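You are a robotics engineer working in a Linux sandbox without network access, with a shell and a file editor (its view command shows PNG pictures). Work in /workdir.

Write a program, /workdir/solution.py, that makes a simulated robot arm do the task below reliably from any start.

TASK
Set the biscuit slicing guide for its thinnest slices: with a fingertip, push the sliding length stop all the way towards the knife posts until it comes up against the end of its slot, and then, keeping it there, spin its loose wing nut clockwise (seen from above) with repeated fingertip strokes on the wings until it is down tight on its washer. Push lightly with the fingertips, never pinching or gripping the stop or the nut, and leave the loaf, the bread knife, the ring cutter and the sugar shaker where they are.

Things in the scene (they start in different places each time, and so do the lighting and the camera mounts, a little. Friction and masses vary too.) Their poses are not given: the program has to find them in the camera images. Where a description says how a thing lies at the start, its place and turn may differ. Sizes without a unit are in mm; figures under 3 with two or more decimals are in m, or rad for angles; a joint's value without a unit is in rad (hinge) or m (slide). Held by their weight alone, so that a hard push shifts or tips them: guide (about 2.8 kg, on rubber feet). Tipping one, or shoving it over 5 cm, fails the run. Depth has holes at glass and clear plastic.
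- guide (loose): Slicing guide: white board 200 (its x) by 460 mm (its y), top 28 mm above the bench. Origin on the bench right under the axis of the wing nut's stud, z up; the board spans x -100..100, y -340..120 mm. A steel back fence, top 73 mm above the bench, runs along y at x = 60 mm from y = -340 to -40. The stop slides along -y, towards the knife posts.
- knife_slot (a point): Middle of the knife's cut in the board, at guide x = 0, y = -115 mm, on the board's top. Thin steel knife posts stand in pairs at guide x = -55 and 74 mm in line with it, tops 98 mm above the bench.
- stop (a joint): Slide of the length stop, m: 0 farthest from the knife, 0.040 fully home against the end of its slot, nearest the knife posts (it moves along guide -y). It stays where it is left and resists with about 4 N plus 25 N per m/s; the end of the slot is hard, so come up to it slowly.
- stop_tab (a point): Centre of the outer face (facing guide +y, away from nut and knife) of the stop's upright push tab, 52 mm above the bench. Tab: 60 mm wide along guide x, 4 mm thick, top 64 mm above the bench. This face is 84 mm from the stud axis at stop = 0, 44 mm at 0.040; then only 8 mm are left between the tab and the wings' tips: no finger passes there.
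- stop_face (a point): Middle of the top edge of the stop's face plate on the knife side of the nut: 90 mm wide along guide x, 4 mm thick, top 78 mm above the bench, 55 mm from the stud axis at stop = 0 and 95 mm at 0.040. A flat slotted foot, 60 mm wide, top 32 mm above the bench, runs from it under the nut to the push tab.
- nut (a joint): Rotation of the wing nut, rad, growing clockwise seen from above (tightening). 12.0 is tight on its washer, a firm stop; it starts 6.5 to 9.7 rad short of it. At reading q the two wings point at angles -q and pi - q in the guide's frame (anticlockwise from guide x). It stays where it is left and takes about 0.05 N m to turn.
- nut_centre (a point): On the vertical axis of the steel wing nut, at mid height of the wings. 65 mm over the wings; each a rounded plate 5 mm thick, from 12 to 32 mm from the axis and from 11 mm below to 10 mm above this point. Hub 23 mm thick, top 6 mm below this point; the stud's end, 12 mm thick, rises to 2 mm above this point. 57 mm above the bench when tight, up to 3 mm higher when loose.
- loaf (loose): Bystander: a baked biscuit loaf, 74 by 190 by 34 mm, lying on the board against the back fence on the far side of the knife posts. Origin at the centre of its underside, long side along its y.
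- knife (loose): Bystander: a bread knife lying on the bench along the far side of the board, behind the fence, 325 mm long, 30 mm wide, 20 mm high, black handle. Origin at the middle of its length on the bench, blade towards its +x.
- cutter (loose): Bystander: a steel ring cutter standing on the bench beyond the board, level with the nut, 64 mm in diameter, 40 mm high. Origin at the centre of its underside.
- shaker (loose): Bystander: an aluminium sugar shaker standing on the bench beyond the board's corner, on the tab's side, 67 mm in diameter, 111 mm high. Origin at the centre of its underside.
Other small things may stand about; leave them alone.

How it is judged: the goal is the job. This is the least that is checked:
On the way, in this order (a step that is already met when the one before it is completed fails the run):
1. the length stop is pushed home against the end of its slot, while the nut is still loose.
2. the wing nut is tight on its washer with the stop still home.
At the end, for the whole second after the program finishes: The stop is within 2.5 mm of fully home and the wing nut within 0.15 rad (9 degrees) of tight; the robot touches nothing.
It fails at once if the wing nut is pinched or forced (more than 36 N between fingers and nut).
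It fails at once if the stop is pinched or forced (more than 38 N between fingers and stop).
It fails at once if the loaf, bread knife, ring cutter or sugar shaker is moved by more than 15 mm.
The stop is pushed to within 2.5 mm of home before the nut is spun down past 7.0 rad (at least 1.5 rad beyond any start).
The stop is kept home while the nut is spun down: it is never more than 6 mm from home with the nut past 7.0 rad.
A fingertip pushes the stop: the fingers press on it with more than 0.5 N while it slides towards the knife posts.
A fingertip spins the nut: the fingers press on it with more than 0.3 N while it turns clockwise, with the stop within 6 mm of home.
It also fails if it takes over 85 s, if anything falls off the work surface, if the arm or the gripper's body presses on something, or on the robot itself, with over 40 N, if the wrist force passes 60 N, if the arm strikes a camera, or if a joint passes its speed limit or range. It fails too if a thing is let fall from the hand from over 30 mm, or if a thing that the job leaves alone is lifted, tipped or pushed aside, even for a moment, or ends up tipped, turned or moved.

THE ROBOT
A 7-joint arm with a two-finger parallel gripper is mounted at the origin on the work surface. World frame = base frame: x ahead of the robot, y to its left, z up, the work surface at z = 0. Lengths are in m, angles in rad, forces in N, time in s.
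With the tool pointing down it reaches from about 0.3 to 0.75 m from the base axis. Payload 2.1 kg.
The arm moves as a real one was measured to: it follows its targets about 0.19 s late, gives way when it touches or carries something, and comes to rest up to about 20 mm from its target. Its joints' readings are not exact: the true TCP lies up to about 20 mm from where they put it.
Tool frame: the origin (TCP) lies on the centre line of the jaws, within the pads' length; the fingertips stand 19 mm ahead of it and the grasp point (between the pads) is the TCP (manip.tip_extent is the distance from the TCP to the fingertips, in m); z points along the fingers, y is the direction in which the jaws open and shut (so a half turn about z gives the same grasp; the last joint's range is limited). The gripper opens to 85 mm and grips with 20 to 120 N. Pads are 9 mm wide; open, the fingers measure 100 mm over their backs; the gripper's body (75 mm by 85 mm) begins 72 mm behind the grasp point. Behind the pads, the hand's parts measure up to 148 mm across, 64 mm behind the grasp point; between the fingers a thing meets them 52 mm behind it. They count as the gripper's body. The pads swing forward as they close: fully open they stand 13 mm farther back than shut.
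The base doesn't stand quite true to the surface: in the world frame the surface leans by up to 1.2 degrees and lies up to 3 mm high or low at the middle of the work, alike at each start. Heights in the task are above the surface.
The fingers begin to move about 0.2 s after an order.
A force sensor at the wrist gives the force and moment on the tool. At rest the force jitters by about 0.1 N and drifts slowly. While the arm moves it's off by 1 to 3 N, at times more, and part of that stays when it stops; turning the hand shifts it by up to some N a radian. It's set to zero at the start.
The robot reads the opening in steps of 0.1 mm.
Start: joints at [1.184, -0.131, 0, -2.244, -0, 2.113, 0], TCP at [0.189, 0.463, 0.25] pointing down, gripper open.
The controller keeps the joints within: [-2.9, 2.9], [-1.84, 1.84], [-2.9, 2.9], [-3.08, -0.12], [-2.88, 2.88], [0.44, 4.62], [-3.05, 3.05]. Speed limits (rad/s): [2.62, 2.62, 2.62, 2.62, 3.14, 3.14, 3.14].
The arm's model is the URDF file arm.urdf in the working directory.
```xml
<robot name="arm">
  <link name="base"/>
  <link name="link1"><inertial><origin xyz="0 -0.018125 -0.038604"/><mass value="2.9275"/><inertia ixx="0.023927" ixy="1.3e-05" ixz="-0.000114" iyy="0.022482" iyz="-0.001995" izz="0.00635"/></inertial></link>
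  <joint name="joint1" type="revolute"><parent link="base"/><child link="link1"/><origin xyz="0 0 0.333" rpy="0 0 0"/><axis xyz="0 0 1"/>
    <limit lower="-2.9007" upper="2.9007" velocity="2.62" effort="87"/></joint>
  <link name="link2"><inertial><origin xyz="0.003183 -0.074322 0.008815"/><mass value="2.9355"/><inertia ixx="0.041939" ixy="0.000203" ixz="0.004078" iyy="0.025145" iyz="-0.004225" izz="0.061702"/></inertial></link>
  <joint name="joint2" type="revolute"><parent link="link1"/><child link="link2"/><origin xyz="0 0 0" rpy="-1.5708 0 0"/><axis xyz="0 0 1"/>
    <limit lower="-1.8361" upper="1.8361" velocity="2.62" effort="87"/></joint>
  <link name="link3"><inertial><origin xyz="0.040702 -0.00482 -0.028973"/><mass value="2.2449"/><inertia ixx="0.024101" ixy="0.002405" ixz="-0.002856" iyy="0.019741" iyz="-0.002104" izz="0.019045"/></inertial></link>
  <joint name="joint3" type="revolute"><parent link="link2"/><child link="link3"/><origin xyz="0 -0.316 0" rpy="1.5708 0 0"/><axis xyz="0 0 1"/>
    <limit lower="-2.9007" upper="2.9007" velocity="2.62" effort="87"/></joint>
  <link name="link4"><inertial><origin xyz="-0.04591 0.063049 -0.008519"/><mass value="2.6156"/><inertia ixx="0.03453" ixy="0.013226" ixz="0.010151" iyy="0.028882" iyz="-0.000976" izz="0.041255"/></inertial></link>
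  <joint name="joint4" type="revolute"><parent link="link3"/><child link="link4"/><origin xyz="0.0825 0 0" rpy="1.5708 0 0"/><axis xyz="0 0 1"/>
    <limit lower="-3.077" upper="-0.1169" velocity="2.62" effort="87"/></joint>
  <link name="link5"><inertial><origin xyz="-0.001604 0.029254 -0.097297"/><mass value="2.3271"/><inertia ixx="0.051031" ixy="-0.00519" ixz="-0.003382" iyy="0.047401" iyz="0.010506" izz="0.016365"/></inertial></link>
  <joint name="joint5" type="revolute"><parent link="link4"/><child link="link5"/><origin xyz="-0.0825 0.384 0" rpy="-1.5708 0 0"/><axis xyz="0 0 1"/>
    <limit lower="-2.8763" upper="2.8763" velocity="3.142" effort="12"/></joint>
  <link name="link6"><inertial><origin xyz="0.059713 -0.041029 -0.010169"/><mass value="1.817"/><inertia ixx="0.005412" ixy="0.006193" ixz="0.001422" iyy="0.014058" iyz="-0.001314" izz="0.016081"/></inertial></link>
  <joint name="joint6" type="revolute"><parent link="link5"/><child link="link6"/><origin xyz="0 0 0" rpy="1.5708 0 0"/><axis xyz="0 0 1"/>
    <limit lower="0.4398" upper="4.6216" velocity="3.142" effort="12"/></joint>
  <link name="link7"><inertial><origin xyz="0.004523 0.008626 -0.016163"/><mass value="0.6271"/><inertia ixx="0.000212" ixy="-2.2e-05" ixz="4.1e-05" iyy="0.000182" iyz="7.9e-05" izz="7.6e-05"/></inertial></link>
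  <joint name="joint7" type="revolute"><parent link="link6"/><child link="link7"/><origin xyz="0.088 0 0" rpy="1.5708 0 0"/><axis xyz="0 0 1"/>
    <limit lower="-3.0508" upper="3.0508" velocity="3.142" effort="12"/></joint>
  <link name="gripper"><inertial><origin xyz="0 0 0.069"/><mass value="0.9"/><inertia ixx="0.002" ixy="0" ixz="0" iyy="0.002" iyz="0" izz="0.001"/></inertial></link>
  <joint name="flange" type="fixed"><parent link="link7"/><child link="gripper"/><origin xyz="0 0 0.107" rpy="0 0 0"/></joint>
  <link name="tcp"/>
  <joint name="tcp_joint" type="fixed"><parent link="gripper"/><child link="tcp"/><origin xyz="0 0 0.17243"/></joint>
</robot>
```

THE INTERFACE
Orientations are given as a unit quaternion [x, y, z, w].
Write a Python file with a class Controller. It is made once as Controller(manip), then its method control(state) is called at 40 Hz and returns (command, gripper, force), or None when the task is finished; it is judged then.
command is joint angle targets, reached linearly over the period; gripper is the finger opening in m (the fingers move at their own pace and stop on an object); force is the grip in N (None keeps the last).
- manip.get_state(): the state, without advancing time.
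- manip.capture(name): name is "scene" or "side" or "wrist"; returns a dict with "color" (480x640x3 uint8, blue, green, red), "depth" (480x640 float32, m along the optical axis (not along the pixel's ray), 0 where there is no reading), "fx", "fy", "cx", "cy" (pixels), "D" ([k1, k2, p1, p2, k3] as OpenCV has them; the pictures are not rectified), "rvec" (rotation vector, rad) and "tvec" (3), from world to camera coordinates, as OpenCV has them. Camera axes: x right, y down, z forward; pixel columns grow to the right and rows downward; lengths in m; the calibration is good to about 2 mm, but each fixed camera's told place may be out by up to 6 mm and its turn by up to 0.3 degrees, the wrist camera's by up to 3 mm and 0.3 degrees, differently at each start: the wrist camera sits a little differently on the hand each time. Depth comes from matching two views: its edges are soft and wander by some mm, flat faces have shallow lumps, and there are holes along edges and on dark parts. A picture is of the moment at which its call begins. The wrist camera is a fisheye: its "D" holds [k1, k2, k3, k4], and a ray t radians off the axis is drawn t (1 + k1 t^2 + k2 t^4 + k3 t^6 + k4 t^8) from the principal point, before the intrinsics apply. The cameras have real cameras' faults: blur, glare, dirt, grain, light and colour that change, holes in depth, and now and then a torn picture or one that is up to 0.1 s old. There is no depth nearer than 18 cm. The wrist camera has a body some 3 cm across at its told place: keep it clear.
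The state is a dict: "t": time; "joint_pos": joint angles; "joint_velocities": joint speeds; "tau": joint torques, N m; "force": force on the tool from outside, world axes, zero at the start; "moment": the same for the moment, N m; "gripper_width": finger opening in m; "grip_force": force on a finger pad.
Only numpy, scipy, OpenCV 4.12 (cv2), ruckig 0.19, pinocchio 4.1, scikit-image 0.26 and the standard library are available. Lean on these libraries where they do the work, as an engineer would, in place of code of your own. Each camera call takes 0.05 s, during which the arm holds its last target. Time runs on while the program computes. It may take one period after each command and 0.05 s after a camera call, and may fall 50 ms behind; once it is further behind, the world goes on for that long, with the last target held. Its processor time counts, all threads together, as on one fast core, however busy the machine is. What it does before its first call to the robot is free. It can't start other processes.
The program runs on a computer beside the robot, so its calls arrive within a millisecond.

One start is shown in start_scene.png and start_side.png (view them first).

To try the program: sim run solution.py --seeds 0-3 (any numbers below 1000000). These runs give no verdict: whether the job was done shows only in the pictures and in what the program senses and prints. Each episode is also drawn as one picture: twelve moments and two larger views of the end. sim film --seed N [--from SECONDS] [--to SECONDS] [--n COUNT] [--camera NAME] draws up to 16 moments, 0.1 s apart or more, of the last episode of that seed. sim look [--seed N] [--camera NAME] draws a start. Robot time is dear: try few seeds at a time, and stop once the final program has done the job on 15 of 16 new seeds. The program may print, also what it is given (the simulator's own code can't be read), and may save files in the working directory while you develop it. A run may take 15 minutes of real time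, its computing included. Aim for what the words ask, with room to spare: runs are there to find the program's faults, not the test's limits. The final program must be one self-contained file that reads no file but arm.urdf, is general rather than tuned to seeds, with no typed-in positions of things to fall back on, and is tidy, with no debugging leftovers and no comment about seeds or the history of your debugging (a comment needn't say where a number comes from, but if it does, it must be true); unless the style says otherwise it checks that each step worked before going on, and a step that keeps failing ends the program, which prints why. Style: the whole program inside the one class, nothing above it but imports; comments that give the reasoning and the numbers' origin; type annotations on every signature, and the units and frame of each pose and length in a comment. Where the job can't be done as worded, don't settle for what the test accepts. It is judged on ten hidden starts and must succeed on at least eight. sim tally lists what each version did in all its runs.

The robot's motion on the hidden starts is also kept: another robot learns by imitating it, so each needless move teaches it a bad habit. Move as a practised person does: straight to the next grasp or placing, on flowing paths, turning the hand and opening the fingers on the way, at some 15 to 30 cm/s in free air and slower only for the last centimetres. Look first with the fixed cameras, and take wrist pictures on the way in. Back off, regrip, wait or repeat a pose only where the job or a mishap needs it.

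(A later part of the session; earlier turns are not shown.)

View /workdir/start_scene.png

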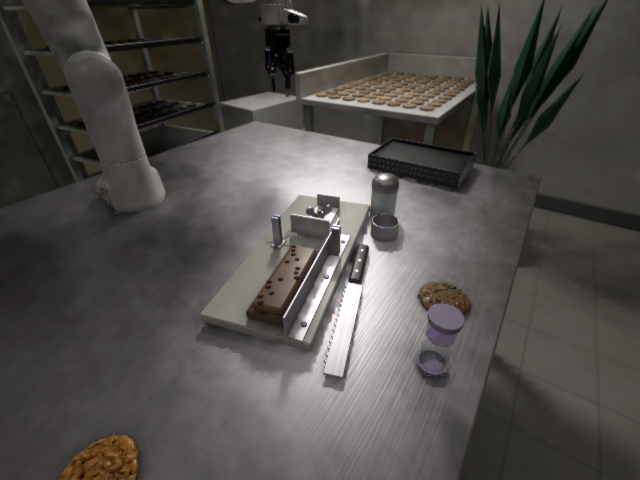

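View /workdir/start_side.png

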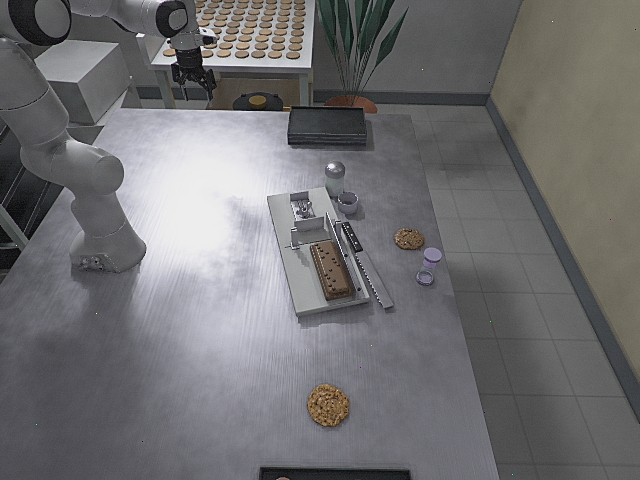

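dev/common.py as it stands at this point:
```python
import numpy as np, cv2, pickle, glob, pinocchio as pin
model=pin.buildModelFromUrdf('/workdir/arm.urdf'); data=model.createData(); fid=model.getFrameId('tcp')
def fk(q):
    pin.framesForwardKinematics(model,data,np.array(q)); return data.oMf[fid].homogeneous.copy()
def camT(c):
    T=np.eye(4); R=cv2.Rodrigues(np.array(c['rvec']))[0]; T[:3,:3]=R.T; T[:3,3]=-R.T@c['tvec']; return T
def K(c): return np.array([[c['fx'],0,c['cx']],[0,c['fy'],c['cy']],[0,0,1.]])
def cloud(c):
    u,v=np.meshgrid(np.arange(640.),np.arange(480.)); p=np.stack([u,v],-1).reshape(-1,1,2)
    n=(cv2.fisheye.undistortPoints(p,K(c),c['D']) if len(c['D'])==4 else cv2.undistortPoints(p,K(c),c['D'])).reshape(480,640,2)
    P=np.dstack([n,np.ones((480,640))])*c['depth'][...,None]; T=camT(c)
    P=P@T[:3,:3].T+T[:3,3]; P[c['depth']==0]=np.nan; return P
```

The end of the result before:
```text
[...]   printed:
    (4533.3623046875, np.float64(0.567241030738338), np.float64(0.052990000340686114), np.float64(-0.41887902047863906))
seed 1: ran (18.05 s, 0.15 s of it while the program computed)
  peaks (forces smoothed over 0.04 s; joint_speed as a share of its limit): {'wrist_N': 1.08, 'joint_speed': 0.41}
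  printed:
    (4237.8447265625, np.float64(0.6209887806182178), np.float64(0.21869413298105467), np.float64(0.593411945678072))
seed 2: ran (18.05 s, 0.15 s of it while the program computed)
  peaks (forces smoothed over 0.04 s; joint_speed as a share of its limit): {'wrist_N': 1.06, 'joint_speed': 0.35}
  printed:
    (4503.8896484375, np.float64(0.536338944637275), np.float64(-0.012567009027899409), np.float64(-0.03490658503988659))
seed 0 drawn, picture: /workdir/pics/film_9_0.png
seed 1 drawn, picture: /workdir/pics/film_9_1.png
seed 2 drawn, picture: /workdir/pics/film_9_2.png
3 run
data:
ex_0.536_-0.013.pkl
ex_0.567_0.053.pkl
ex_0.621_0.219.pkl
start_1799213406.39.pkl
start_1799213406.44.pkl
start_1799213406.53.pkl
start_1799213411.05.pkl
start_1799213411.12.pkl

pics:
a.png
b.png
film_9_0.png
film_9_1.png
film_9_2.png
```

```bash
cd /workdir/dev; python -c "import matplotlib; print(matplotlib.__version__)"; cat > v2.py <<'E'
from common import *
np.set_printoptions(precision=1,suppress=True,linewidth=200)
for k,f in enumerate(sorted(glob.glob('../data/ex_*'))):
    b,log,pics,cams=pickle.load(open(f,'rb'))
    ims=[]
    for c in pics[:3]:
        P=cloud(c); z=np.nan_to_num(P[...,2],nan=-1)
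        im=cv2.applyColorMap(np.clip((z+.02)/.12*255,0,255).astype(np.uint8),cv2.COLORMAP_TURBO); im[z==-1]=0; ims.append(im)
    cv2.imwrite(f'../pics/w{k}.png',np.vstack([np.hstack([c['color'] for c in pics[:3]]),np.hstack(ims),np.hstack([c['color'] for c in pics[3:]])]))
    if k==0:
      for i in range(0,len(log),8):
        st,q=log[i]; qd=log[max(i-8,0)][1]
        print('%.2f'%st['t'],fk(qd)[:3,3]*1e3,(fk(st['joint_pos'])[:3,3]-fk(qd)[:3,3])*1e3,(st['joint_pos']-qd)*1e3,st['force'],st['gripper_width'])
E
python v2.py
```

View /workdir/pics/w0.png

View /workdir/pics/w2.png

```text
0.00 [188.5 462.9 248.1] [-0.  0.  0.] [ 0.   3.3  0.   4.7  0.  -5.9  0. ] [0. 0. 0.] 0.085436
0.45 [188.5 462.9 248.1] [-0.  -0.1 -0.3] [ 0.   3.9 -0.   4.7  0.  -5.9  0. ] [ 0.2 -0.1 -0.2] 0.085436
0.65 [190.8 460.5 247.9] [-1.1  1.  -1.3] [ 3.4  8.4 -0.9  7.6  0.4 -6.8  7.6] [-0.7  0.7  0.1] 0.05704
0.85 [201.7 448.8 247. ] [-1.9  4.5 -4.1] [  8.1  25.8  -1.7  21.1   2.  -10.9  14.5] [-0.5  0.4  0.1] 0.027032
1.05 [224.9 424.  245.2] [ 0.2  6.5 -6.6] [  6.5  44.3  -2.7  36.2   5.7 -18.5  10.9] [-0.4 -0.1  0.3] 0.000248
1.25 [260.5 385.9 242.3] [ 2.4  5.6 -5.8] [  3.9  48.8  -4.7  42.8   9.7 -26.3   5.6] [-0.6 -0.5 -1.2] 0.0
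1.45 [306.2 337.1 238.7] [ 3.5  3.4 -4.1] [  2.   42.6  -6.4  39.1  10.9 -26.9   2.4] [ 0.3  1.1 -2.7] 0.0
1.65 [357.6 282.2 234.6] [ 2.3  0.6 -2.8] [  0.9  29.1  -7.4  28.   12.4 -24.4   0.9] [-0.2  0.6 -0.7] 0.0
1.85 [409.7 226.5 230.4] [-4.  -4.1 -1. ] [  0.9  -4.3  -8.7  -3.6   9.  -15.5   2.6] [ 0.7  0.1 -1. ] 0.0
2.05 [457.2 175.7 226.6] [-10.   -7.8  -0.5] [ 10.  -27.9 -19.4 -29.2   0.3  -8.7   6.6] [ 0.7 -1.3  0.4] 0.0
2.25 [495.7 134.6 223.5] [-11.   -8.5  -0.6] [ 14.8 -29.4 -23.6 -33.2  -7.5  -6.1  11. ] [-0.8 -1.4  0.4] 0.0
2.45 [522.1 106.3 221.4] [-9.5 -7.1 -2.8] [ 16.4 -20.2 -22.5 -29.8 -11.4  -0.5  15.1] [-0.2 -0.6 -0.2] 0.0
2.65 [535.9  91.6 220.3] [-7.  -5.6 -5. ] [ 17.3  -9.7 -21.3 -23.6 -12.1   4.1  17.1] [ 0.5 -0.  -0.6] 0.0
2.85 [539.7  87.5 220. ] [-5.1 -3.9 -5.7] [ 18.4  -3.2 -20.  -17.7 -11.8   5.6  18.1] [-0.1  0.2 -0.2] 0.0
3.05 [539.8  87.4 220. ] [-4.6 -2.3 -5.3] [ 19.4  -2.4 -18.1 -15.9 -11.7   5.7  18.3] [ 0.1 -0.2  0.1] 0.0
3.25 [539.8  87.4 220. ] [-4.6 -2.  -5.3] [ 19.3  -2.4 -17.6 -15.8 -11.7   5.7  18.3] [ 0.1 -0.1 -0. ] 0.0
3.45 [539.8  87.4 220. ] [-4.6 -2.  -5.3] [ 19.2  -2.4 -17.6 -15.8 -11.7   5.7  18.3] [-0.1 -0.1 -0. ] 0.0
3.70 [539.8  87.4 220. ] [-4.6 -2.1 -5.3] [ 19.3  -2.4 -17.7 -15.8 -11.7   5.6  18.3] [ 0.  -0.1  0.2] 0.0
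3.90 [539.8  87.4 211.6] [-5.  -2.2 -0.9] [ 19.9  -4.6 -18.4  -5.2 -11.6 -12.7  18.2] [-0.4  0.5  1.1] 0.0
4.10 [539.8  87.4 186.5] [-2.4 -1.8  3.7] [ 19.7  -3.6 -18.3   9.1 -11.6 -26.1  18.1] [ 0.2 -0.4  0.3] 0.0
4.30 [539.8  87.4 164.4] [-2.5 -1.9 -1.2] [ 19.4   7.2 -18.2  11.2 -11.5 -24.5  18.1] [ 0.7  0.6 -0.9] 0.0
4.50 [539.8  87.4 160. ] [-2.5 -2.  -5.8] [ 19.2  17.6 -18.2  13.2 -11.5 -21.4  18.1] [ 0.1  0.4 -0.2] 0.0
4.70 [539.8  87.4 160. ] [-2.2 -1.9 -5.7] [ 19.2  17.6 -18.1  13.2 -11.5 -20.4  18.1] [0.1 0.1 0.3] 0.0
4.90 [539.8  87.4 160. ] [-2.2 -1.9 -5.7] [ 19.2  17.6 -18.1  13.2 -11.5 -20.3  18.1] [0.  0.2 0.2] 0.0
5.15 [539.8  87.4 160. ] [-2.2 -1.9 -5.7] [ 19.2  17.6 -18.1  13.2 -11.5 -20.3  18.1] [0.1 0.1 0.2] 0.0
5.35 [539.8  87.7 158.7] [-1.9 -1.9 -4.3] [ 18.8  15.4 -17.8  13.9 -11.5 -21.9  17.6] [0.2 0.2 0.2] 0.0
5.55 [539.9  90.7 145.2] [-1.5 -2.7  2.1] [ 14.7   1.4 -15.5  12.5 -11.2 -27.8  12. ] [-0.8  0.3  0.9] 0.0
5.75 [540.1  95.1 125.1] [-2.4 -3.9  2. ] [  7.5  -1.5 -10.6   8.5 -10.9 -27.2   3.9] [ 0.8 -0.3 -0.1] 0.0
5.95 [540.2  97.3 115.3] [-2.7 -4.7 -3.3] [  2.8   9.9  -7.3  10.2 -11.1 -23.2   0.1] [-0.3  0.1 -0.9] 0.0
6.15 [540.2  97.4 115. ] [-2.7 -4.7 -4.9] [  2.3  13.3  -6.9  10.3 -11.2 -20.7   0. ] [0.  0.3 0. ] 0.0
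6.35 [540.2  97.4 115. ] [-2.6 -4.7 -4.8] [  2.3  13.3  -6.9  10.3 -11.2 -20.4   0. ] [0.1 0.3 0.1] 0.0
6.55 [540.2  97.4 115. ] [-2.6 -4.7 -4.8] [  2.3  13.3  -6.9  10.3 -11.2 -20.4   0. ] [0.2 0.1 0. ] 0.0
6.80 [540.2  97.3 115. ] [-2.6 -4.7 -4.9] [  2.2  13.3  -6.7  10.3 -11.3 -20.4   0.1] [ 0.2  0.1 -0. ] 0.0
7.00 [539.9  88.3 116.4] [-1.6  0.7 -6.2] [  7.3  20.5  -2.5  16.3 -12.6 -19.2  15.3] [0.9 1.  0. ] 0.0
7.20 [538.9  61.1 120.6] [ 3.3  3.3 -8.9] [  9.8  36.8  -1.   30.7 -14.7 -14.6  24.1] [ 1.1 -0.   0.1] 0.0
7.40 [538.1  37.2 124.3] [ 6.2 -2.1 -8.9] [  3.2  40.1  -4.2  33.6 -14.6  -9.   19. ] [-0.1 -0.9 -0.3] 0.0
7.60 [537.9  32.4 125. ] [ 5.5 -4.4 -7.7] [  5.6  34.7 -10.5  29.1 -13.   -7.8  16. ] [ 0.2 -0.1  0.4] 0.0
7.80 [537.9  32.4 125. ] [ 4.8 -3.  -7.7] [  5.6  33.6  -8.2  27.3 -13.   -7.8  16. ] [-0.1  0.1  0.1] 0.0
8.00 [537.9  32.4 125. ] [ 4.7 -3.  -7.9] [  5.6  33.6  -8.   27.  -13.   -7.8  16. ] [ 0.2  0.  -0. ] 0.0
8.25 [537.9  32.4 125. ] [ 4.7 -3.  -7.8] [  5.6  33.6  -8.   27.  -13.   -7.8  16. ] [ 0.1  0.1 -0. ] 0.0
8.45 [537.8  30.5 125. ] [ 4.6 -1.6 -7.9] [ 10.2  34.  -10.2  27.4 -12.5  -8.   17.9] [ 0.7  0.1 -0.2] 0.0
8.65 [537.2  11.1 125. ] [ 4.7  2.9 -8.3] [ 12.8  36.2  -4.2  29.7 -13.8  -9.4  24.3] [ 0.4  0.5 -0.2] 0.0
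8.85 [536.2 -17.9 125. ] [ 4.8 -0.  -8.2] [  6.7  36.2  -2.7  30.1 -14.9 -10.3  22. ] [-0.7 -0.9  0.4] 0.0
9.05 [535.7 -32.1 125. ] [ 4.3 -4.6 -8. ] [  4.1  35.3  -8.3  29.2 -13.7 -10.1  17. ] [-0.  -1.2  0.3] 0.0
9.25 [535.6 -32.6 125. ] [ 4.2 -3.9 -8.1] [  6.7  35.2  -9.8  28.9 -13.  -10.1  16.3] [ 0.2  0.4 -0.1] 0.0
9.45 [535.6 -32.6 125. ] [ 4.2 -3.3 -8.1] [  6.7  35.   -8.6  28.7 -13.  -10.1  16.3] [ 0.   0.2 -0.1] 0.0
9.65 [535.6 -32.6 125. ] [ 4.2 -3.3 -8.1] [  6.7  35.   -8.6  28.7 -13.  -10.1  16.3] [0.1 0.  0. ] 0.0
9.90 [535.6 -32.5 125. ] [ 4.2 -3.1 -8.1] [  7.6  35.   -9.3  28.6 -12.8 -10.1  16.1] [ 0.  -0.1  0.1] 0.0
10.10 [538.8 -29.9 125. ] [ 1.2 -3.3 -8.1] [  7.6  27.4 -10.3  17.9 -11.6  -7.   10. ] [ 0.4 -0.4 -0.2] 0.0
10.30 [548.3 -21.8 125. ] [-5.4 -4.9 -6.1] [ -1.4   4.2  -5.3 -10.  -10.6   2.8  -6.4] [ 0.5 -0.6 -0.8] 0.0
10.50 [556.7 -14.7 125. ] [-6.3 -5.1 -2.4] [ -2.6 -11.1  -4.3 -23.4 -10.2  11.8 -18. ] [-0.   0.3  0.6] 0.0
10.70 [558.3 -13.3 125. ] [-4.9 -4.3 -3.2] [ -3.   -6.7  -2.4 -19.8 -10.5  13.7 -18.6] [0.5 0.8 0. ] 0.0
10.90 [558.3 -13.3 125. ] [-4.6 -4.3 -4.2] [ -3.   -3.6  -2.4 -18.1 -10.5  13.7 -18.6] [ 0.1 -0.   0.2] 0.0
11.10 [558.3 -13.3 125. ] [-4.5 -4.3 -4.1] [ -3.   -3.5  -2.4 -17.8 -10.5  13.7 -18.6] [-0.   0.2  0. ] 0.0
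11.30 [557.4 -18.8 125. ] [-3.6 -0.3 -4.1] [  3.   -1.7  -1.1 -15.1 -11.5  12.8  -8.1] [-0.3  0.5  0.3] 0.0
11.50 [551.8 -28.2 125. ] [ 1.5  1.1 -4.2] [  7.1  11.6  -2.1   3.8 -12.1   7.    9.7] [-0.1  0.3 -0.2] 0.0
11.70 [542.4 -33.7 125. ] [ 6.  -0.1 -7.5] [  6.3  33.8  -2.9  27.5 -11.8  -3.   19.4] [ 0.4  0.5 -0.1] 0.0
11.90 [531.5 -34.  125. ] [  6.3  -0.6 -10.2] [  7.7  46.5  -5.2  39.6 -11.2 -14.3  20. ] [-0.1 -0.1  0.6] 0.0
12.10 [521.7 -29.  125. ] [ 4.8 -3.8 -9. ] [  2.4  44.8  -6.2  41.4 -10.6 -24.1  11.2] [ 0.   0.2 -0.4] 0.0
12.30 [515.6 -19.9 125. ] [ 3.1 -5.5 -7.3] [ -2.8  38.5  -5.   37.6 -10.2 -28.   -6. ] [ 0.2 -0.5  0.3] 0.0
12.50 [514.6  -9.  125. ] [ 1.7 -5.4 -6.6] [ -2.8  32.9  -5.   31.8 -10.  -27.1 -18.3] [ 0.2 -1.2 -0.1] 0.0
12.70 [519.   1. 125.] [-1.8 -4.8 -6.4] [ -2.2  21.8  -4.5  16.8  -9.9 -20.8 -19.6] [ 0.3 -0.5  0.7] 0.0
12.90 [527.7   7.7 125. ] [-7.6 -4.6 -4.4] [ -3.4  -0.1  -2.7  -8.5 -10.  -11.7 -19.7] [-0.6  0.7 -0.2] 0.0
13.10 [538.5   9.3 125. ] [-8.6 -4.4 -1.1] [ -5.7 -15.6   0.2 -22.9 -10.5  -0.7 -19.2] [0.6 0.5 0.2] 0.0
13.30 [548.8   5.6 125. ] [-7.3 -1.5 -1.5] [ -1.6 -15.4   1.5 -26.6 -11.2  10.2 -11.6] [-0.4  1.4  0.3] 0.0
13.50 [556.   -2.6 125. ] [-5.5  0.8 -3.4] [  6.2  -9.5  -2.  -25.  -11.9  18.2   3.9] [ 0.6  0.2 -0.1] 0.0
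13.70 [558.3 -13.3 125. ] [-3.8  1.2 -4.6] [  7.   -4.   -2.1 -21.1 -12.4  21.1  19. ] [ 0.2 -0.5 -0.1] 0.0
13.90 [555.2 -23.8 125. ] [-1.   0.5 -4.8] [  6.2   3.7  -2.4 -10.4 -12.5  18.   21.2] [0.4 0.2 0.9] 0.0
14.10 [547.5 -31.5 125. ] [ 5.2 -0.1 -5.7] [  6.4  22.5  -3.2  14.2 -12.1   9.8  21.4] [ 1.2 -0.4  0.3] 0.0
14.30 [537.  -34.6 125. ] [ 7.5 -0.5 -9.7] [  8.1  42.6  -5.2  33.3 -11.5  -1.2  21.3] [ 0.9  0.5 -0.5] 0.0
14.50 [526.3 -32.1 125. ] [  6.7  -2.1 -10.1] [  7.5  47.1  -7.8  39.5 -10.9 -12.1  17.5] [ 0.2 -0.4 -0.1] 0.0
14.70 [518.1 -24.9 125. ] [ 4.8 -4.9 -8.4] [ -0.7  42.   -5.5  38.2 -10.3 -20.3   4.1] [0.3 0.1 0.9] 0.0
14.90 [514.4 -14.6 125. ] [ 2.9 -5.6 -7. ] [ -3.   35.7  -5.1  33.7 -10.  -24.1 -14.4] [-0.1 -0.1  0.3] 0.0
15.10 [516.2  -3.8 125. ] [ 0.8 -5.1 -6.6] [ -2.5  29.   -4.9  25.8  -9.8 -22.6 -19.3] [-1.2  1.1  0.4] 0.0
15.30 [522.9   4.9 125. ] [-5.2 -4.7 -6.2] [ -2.6  11.8  -3.8   3.2  -9.8 -15.5 -19.7] [-0.5  0.4  0.2] 0.0
15.50 [533.    9.2 125. ] [-8.5 -4.5 -2.3] [ -4.5 -10.   -1.4 -17.7 -10.2  -5.6 -19.7] [-0.7  0.7  0.3] 0.0
15.70 [543.9   8.1 125. ] [-7.9 -3.1 -0.9] [ -4.8 -16.9   1.6 -25.8 -10.8   5.7 -16.6] [0.1 0.6 1.1] 0.0
15.90 [552.9   1.9 125. ] [-6.3 -0.1 -2.5] [  3.3 -12.6  -0.7 -26.4 -11.5  15.5  -4.6] [0.9 1.1 0.3] 0.0
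16.10 [557.8  -7.8 125. ] [-4.5  1.2 -4.1] [  7.1  -6.6  -2.1 -23.5 -12.2  21.2  13.4] [-0.4  0.8  0.1] 0.0
16.30 [558.3 -12.  125. ] [-3.1 -0.4 -4.7] [  4.7  -2.3  -2.7 -19.3 -12.3  21.8  19.5] [ 0.4 -0.   0.2] 0.0
16.50 [558.3 -12.  125. ] [-3.  -0.5 -4.7] [  4.7  -2.2  -2.7 -19.1 -12.3  21.8  19.5] [ 0.3 -0.1 -0. ] 0.0
Traceback (most recent call last):
  File "<string>", line 1, in <module>
    import matplotlib; print(matplotlib.__version__)
    ^^^^^^^^^^^^^^^^^
ModuleNotFoundError: No module named 'matplotlib'
```

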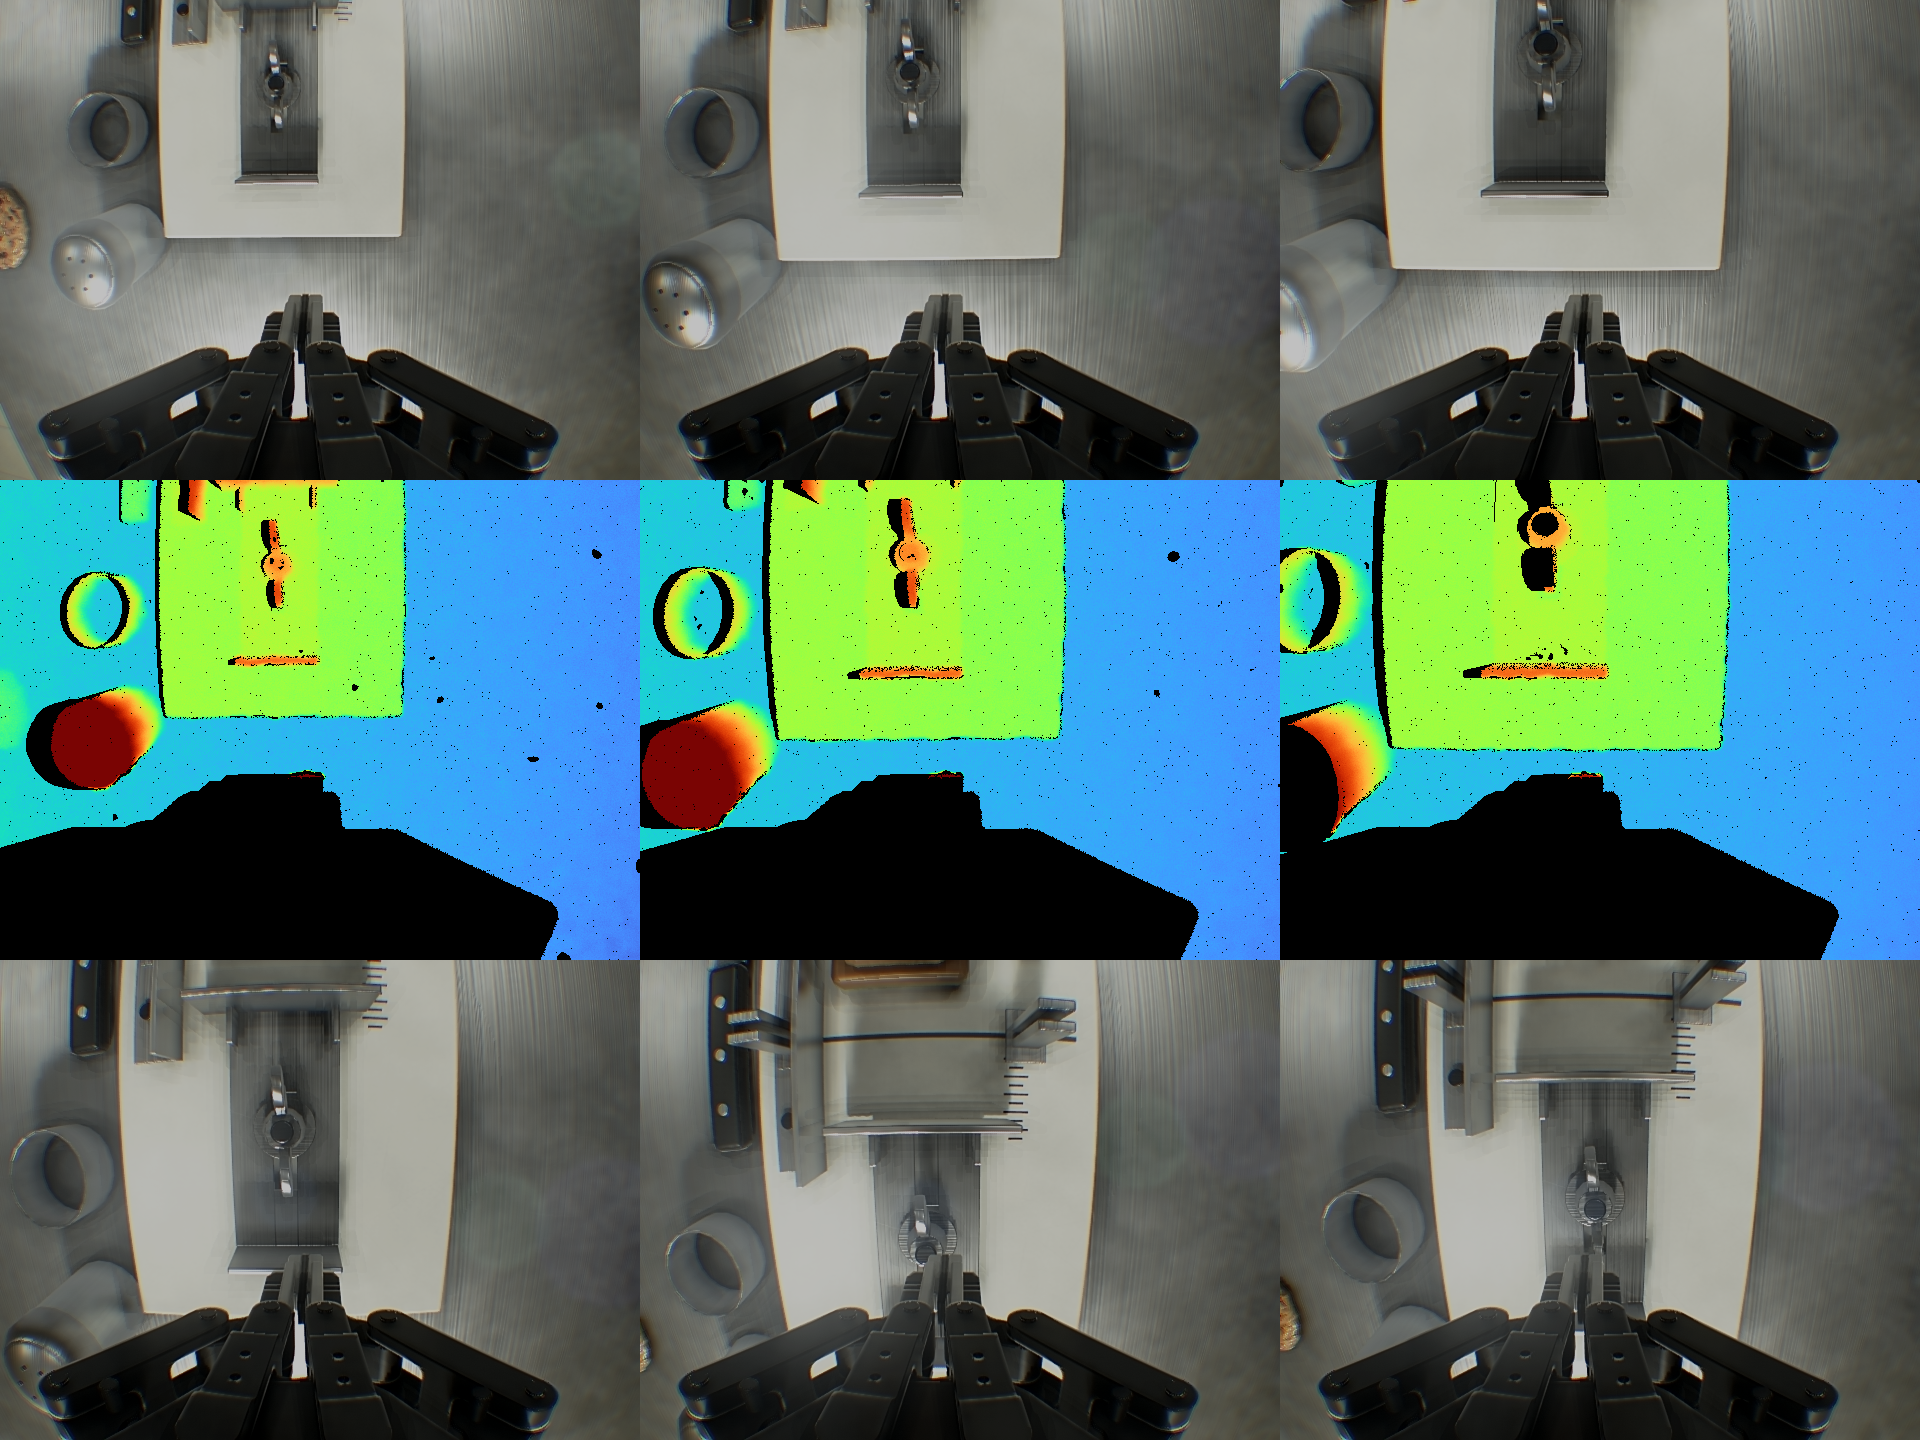

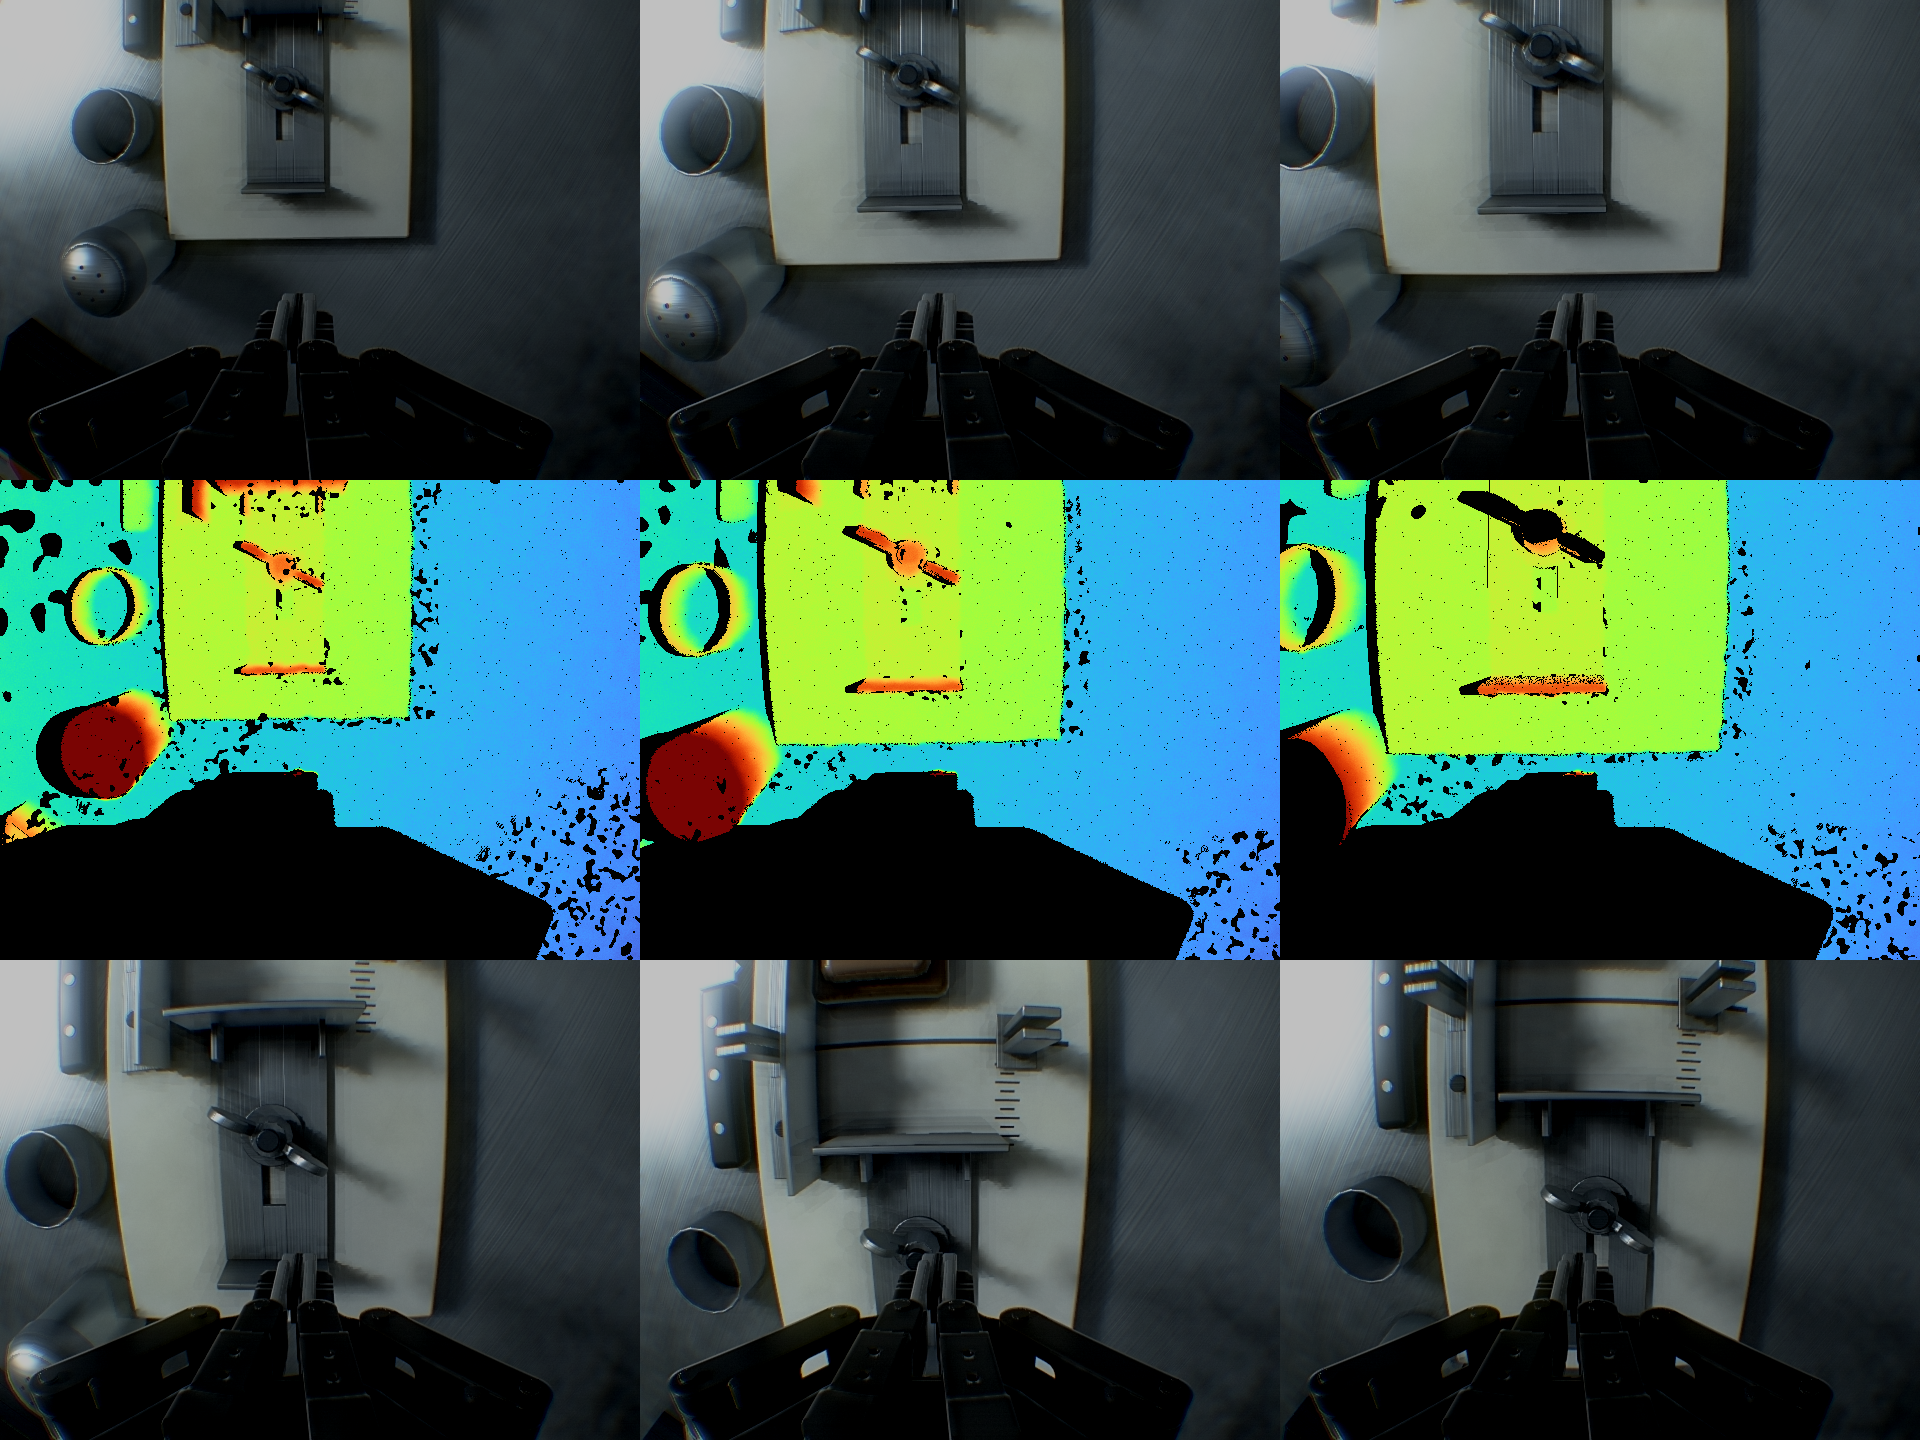

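```bash
cd /workdir/dev; cat > id.py <<'E'
from common import *
from scipy.optimize import least_squares
from scipy.signal import savgol_filter
np.set_printoptions(precision=3,suppress=True,linewidth=200)
D=[]
for f in sorted(glob.glob('../data/ex_*')):
    b,log,pics,cams=pickle.load(open(f,'rb'))
    t=np.array([s['t'] for s,_ in log]); q=np.array([s['joint_pos'] for s,_ in log]); v=np.array([s['joint_velocities'] for s,_ in log]); tau=np.array([s['tau'] for s,_ in log]); c=np.array([c for _,c in log])
    a=savgol_filter(v,7,2,deriv=1,delta=.025,axis=0)
    J=np.array([pin.computeFrameJacobian(model,data,x,fid,pin.LOCAL_WORLD_ALIGNED) for x in q])
    g=np.array([pin.computeGeneralizedGravity(model,data,x).copy() for x in q])
    Ma=np.array([pin.rnea(model,data,x,y,z).copy() for x,y,z in zip(q,v,a)])-g
    D.append((t,q,v,tau,c,a,J,g,Ma))
t,q,v,tau,c,a,J,g,Ma=D[0]
for i in range(380,470,4): print(t[i],(tau-g)[i],v[i])
Kq=np.array([40,30,50,25,35,25,10.])
for off in (0,.1724):
 for dl in (0,.025,.05,.075,.1,.125):
  A=[];B=[];W=[]
  for t,q,v,tau,c,a,J,g,Ma in D:
    cd=np.stack([np.interp(t-dl,t+.025,c[:,j]) for j in range(7)],1); e=cd-q
    for i in range(20,len(t)):
        Jl=J[i][:3]+np.cross(J[i][3:].T,[0,0,off]).T; Ja=J[i][3:]
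        L=Jl.T@Jl; R=Ja.T@Ja
        row=np.c_[L@e[i],R@e[i],-L@v[i],-R@v[i],-np.diag(v[i]),-np.diag(np.sign(v[i])),-np.eye(7),-np.diag(a[i]),-Ma[i]]
        k=abs(v[i])>.02; A.append(row[k]); B.append(-(Kq*e[i])[k])
  A=np.vstack(A);B=np.concatenate(B); x=np.linalg.lstsq(A,B,rcond=None)[0]
  print(off,dl,'rms',np.std(A@x-B).round(4),x[:4],'D',x[4:11],'F',x[11:18],'b',x[18:25],'I',x[25:])
E
python id.py; cat > v3.py <<'E'
from common import *
rows=[]
for k,f in enumerate(sorted(glob.glob('../data/ex_*'))):
    b,log,pics,cams=pickle.load(open(f,'rb')); r=[]
    for c in (pics[0],pics[1]):
        d=c['depth'][280:340,260:350]; im=cv2.applyColorMap(np.clip((d-.178)/.015*255,0,255).astype(np.uint8),cv2.COLORMAP_TURBO); im[d==0]=0; im[d>.2]=255
        r+=[c['color'][280:340,260:350],im]
        v,u=np.nonzero((d>0)&(d<.2)); print(len(v),u.min()+260,u.max()+260,v.min()+280,v.max()+280,np.median(d[v,u]))
    rows.append(np.hstack(r))
cv2.imwrite('../pics/a.png',cv2.resize(np.vstack(rows),None,fx=5,fy=5,interpolation=cv2.INTER_NEAREST))
T=np.linalg.inv(camT(c))@fk(c['st']['joint_pos'])
for p in([-.0045,-.0075,.019],[-.0045,.0075,.019],[-.0045,0,.019],[.0045,0,.019]):
    P=T@np.r_[p,1]; print(P,cv2.fisheye.projectPoints(P[:3].reshape(1,1,3),np.zeros(3),np.zeros(3),K(c),c['D'])[0])
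E
python v3.py
```

View /workdir/pics/a.png

```text
10.0 [ 0.097 -2.42   1.033  0.578  0.462  0.452 -0.209] [-0.002 -0.001  0.021 -0.002  0.001  0.001  0.   ]
10.1 [ 0.555 -2.058  1.074  1.472  0.506  0.474 -0.093] [ 0.001 -0.     0.041  0.001 -0.     0.001  0.001]
10.2 [ 0.851 -1.587  0.956  2.182  0.55   0.538  0.149] [ 0.006 -0.002  0.054  0.024 -0.002  0.     0.   ]
10.3 [ 0.757 -0.499  0.887  1.965  0.693  0.212  0.357] [ 0.049 -0.     0.022  0.061 -0.    -0.001  0.   ]
10.4 [ 0.412  0.116  0.591  1.504  0.69  -0.053  0.462] [0.064 0.031 0.005 0.088 0.002 0.002 0.007]
10.5 [ 0.045 -0.013  0.276  1.217  0.678 -0.152  0.419] [0.047 0.048 0.    0.079 0.003 0.001 0.021]
10.6 [ 0.083 -0.307  0.172  1.434  0.683 -0.158  0.399] [ 0.021  0.045  0.001  0.049 -0.001  0.001  0.006]
10.7 [ 0.212 -0.629  0.323  1.595  0.681 -0.048  0.456] [-0.002  0.03  -0.002  0.019 -0.001  0.    -0.001]
10.8 [ 0.274 -0.661  0.306  1.679  0.754 -0.012  0.397] [-0.001  0.014 -0.002  0.007  0.001 -0.001  0.001]
10.9 [ 0.235 -0.612  0.31   1.69   0.706 -0.039  0.427] [ 0.001  0.002  0.002  0.002 -0.002 -0.002  0.001]
11.0 [ 0.281 -0.521  0.338  1.676  0.688 -0.035  0.369] [ 0.001 -0.002  0.001  0.001 -0.001  0.    -0.002]
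11.1 [ 0.099 -0.542  0.169  1.624  0.674 -0.018  0.397] [-0.001 -0.001 -0.     0.001 -0.     0.001  0.002]
11.2 [-1.275 -0.596 -1.013  1.484  0.679 -0.083  0.288] [ 0.002  0.    -0.006  0.001 -0.    -0.001 -0.002]
11.3 [-1.808 -0.724 -1.248  0.943  0.667 -0.119  0.106] [-0.016 -0.001 -0.029  0.001 -0.     0.     0.   ]
11.4 [-1.447 -0.916 -0.947  0.269  0.587 -0.163 -0.128] [-0.06   0.    -0.016 -0.001 -0.    -0.001 -0.   ]
11.5 [-0.906 -1.255 -0.447 -0.526  0.436 -0.198 -0.364] [-0.076  0.001 -0.007 -0.011  0.     0.001 -0.002]
11.6 [-0.612 -2.24  -0.152 -0.658  0.346  0.026 -0.439] [-0.065 -0.001 -0.    -0.047  0.003  0.    -0.003]
11.7 [-0.554 -3.117  0.013 -0.383  0.338  0.314 -0.442] [-0.038 -0.027  0.    -0.094  0.001  0.001 -0.014]
11.8 [-0.528 -3.409  0.148 -0.129  0.366  0.583 -0.443] [-0.009 -0.076  0.001 -0.136 -0.    -0.002 -0.001]
11.9 [-0.225 -3.173  0.424 -0.092  0.357  0.707 -0.387] [-0.001 -0.119 -0.004 -0.164  0.002 -0.003 -0.   ]
12.0 [ 0.478 -2.806  0.979 -0.114  0.396  0.831 -0.27 ] [-0.002 -0.14   0.006 -0.172 -0.001 -0.002  0.001]
12.1 [ 1.049 -2.435  1.266 -0.133  0.44   0.969 -0.219] [ 0.003 -0.139  0.03  -0.159  0.001  0.001  0.001]
12.2 [ 1.171 -2.192  1.186 -0.134  0.506  1.021  0.063] [ 0.045 -0.118  0.02  -0.135  0.001  0.012 -0.001]
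0 0 rms 0.1443 [43.23   1.272 -0.288  0.066] D [ 8.468  6.485 12.075  6.692  4.748  3.559  1.71 ] F [0.313 0.594 0.287 0.664 0.496 0.662 0.202] b [-0.073 -0.583  0.091  0.036 -0.496 -0.003  0.033] I [ 0.503  0.688 -0.309  0.614 -0.074  0.34   0.136  0.179]
0 0.025 rms 0.1264 [82.549  2.732  4.888  0.332] D [ 7.303  5.967 10.303  6.312  4.042  3.294  1.434] F [0.356 0.628 0.336 0.678 0.497 0.661 0.233] b [-0.039 -0.737  0.157  0.157 -0.497  0.043  0.037] I [ 0.346  0.491 -0.36   0.523 -0.075  0.242  0.102  0.308]
0 0.05 rms 0.1113 [118.334   3.846   8.064   0.5  ] D [6.088 5.493 8.444 5.848 3.141 2.983 1.149] F [0.397 0.647 0.38  0.698 0.477 0.65  0.257] b [-0.006 -0.876  0.232  0.262 -0.477  0.082  0.04 ] I [ 0.21   0.342 -0.379  0.409 -0.088  0.154  0.07   0.379]
0 0.075 rms 0.1044 [135.44    4.114   7.758   0.512] D [4.899 5.024 6.789 5.278 2.138 2.601 0.866] F [0.418 0.643 0.405 0.707 0.439 0.631 0.266] b [ 0.01  -0.942  0.289  0.304 -0.439  0.094  0.039] I [ 0.102  0.246 -0.393  0.269 -0.128  0.088  0.043  0.367]
0 0.1 rms 0.1069 [130.69    3.679   4.771   0.418] D [3.799 4.501 5.46  4.634 1.198 2.127 0.598] F [0.414 0.621 0.406 0.696 0.401 0.615 0.261] b [ 0.007 -0.928  0.314  0.277 -0.401  0.08   0.036] I [ 0.022  0.175 -0.428  0.121 -0.189  0.041  0.021  0.3  ]
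0 0.125 rms 0.1142 [113.991   3.049   1.103   0.303] D [2.777 3.906 4.344 3.97  0.415 1.57  0.344] F [0.395 0.593 0.395 0.668 0.373 0.608 0.251] b [-0.009 -0.871  0.314  0.218 -0.373  0.054  0.033] I [-0.035  0.105 -0.483 -0.013 -0.25   0.005  0.005  0.227]
0.1724 0 rms 0.146 [59.802  1.416  1.933  0.05 ] D [ 8.456  6.999 12.771  6.318  4.545  3.404  1.736] F [0.358 0.645 0.289 0.676 0.304 0.689 0.203] b [-0.08  -0.638  0.043  0.031 -0.304 -0.037  0.034] I [ 0.528  0.753 -0.357  0.52   0.111  0.353  0.138  0.226]
0.1724 0.025 rms 0.1216 [147.616   5.88   13.065   0.805] D [ 7.199  6.752 10.181  6.004  3.505  2.983  1.45 ] F [0.463 0.78  0.407 0.716 0.341 0.714 0.283] b [-0.044 -0.975  0.096  0.253 -0.341  0.039  0.051] I [ 0.378  0.571 -0.348  0.384  0.042  0.238  0.106  0.497]
0.1724 0.05 rms 0.0941 [234.521  10.065  20.599   1.364] D [5.822 6.626 7.104 5.556 2.404 2.481 1.136] F [0.57  0.896 0.527 0.771 0.361 0.732 0.358] b [-0.005 -1.307  0.177  0.463 -0.361  0.112  0.065] I [ 0.233  0.431 -0.292  0.228 -0.026  0.139  0.071  0.675]
0.1724 0.075 rms 0.0858 [250.79   10.559  17.675   1.283] D [4.578 6.28  4.975 4.906 1.491 2.006 0.837] F [0.595 0.894 0.559 0.785 0.342 0.725 0.37 ] b [ 0.004 -1.375  0.24   0.489 -0.342  0.118  0.064] I [ 0.107  0.336 -0.287  0.074 -0.095  0.084  0.038  0.611]
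0.1724 0.1 rms 0.0984 [206.897   8.342   9.318   0.861] D [3.57  5.602 4.075 4.192 0.816 1.558 0.578] F [0.543 0.809 0.513 0.746 0.309 0.705 0.336] b [-0.015 -1.219  0.256  0.368 -0.309  0.073  0.054] I [ 0.014  0.246 -0.37  -0.051 -0.157  0.054  0.015  0.432]
0.1724 0.125 rms 0.1131 [155.602   6.103   2.258   0.502] D [2.658 4.785 3.531 3.517 0.253 1.071 0.339] F [0.477 0.723 0.456 0.69  0.282 0.692 0.299] b [-0.039 -1.036  0.25   0.237 -0.282  0.027  0.044] I [-0.049  0.145 -0.479 -0.146 -0.203  0.025  0.     0.288]
46 297 319 294 298 0.18369219
50 288 319 294 298 0.18492496
8 309 315 295 297 0.1881074
11 302 319 295 297 0.19657293
15 293 300 293 296 0.1881876
26 290 303 293 296 0.1886709
[-5.95448627e-04  2.15268540e-02  1.83939664e-01  1.00000000e+00] [[[318.14901548 288.30629038]]]
[-0.01559545  0.02153564  0.18393544  1.        ] [[[284.20187204 288.20806351]]]
[-0.00809545  0.02153125  0.18393755  1.        ] [[[301.14451859 288.28466219]]]
[-0.008091    0.03022974  0.18624759  1.        ] [[[301.45926202 306.85587469]]]
```

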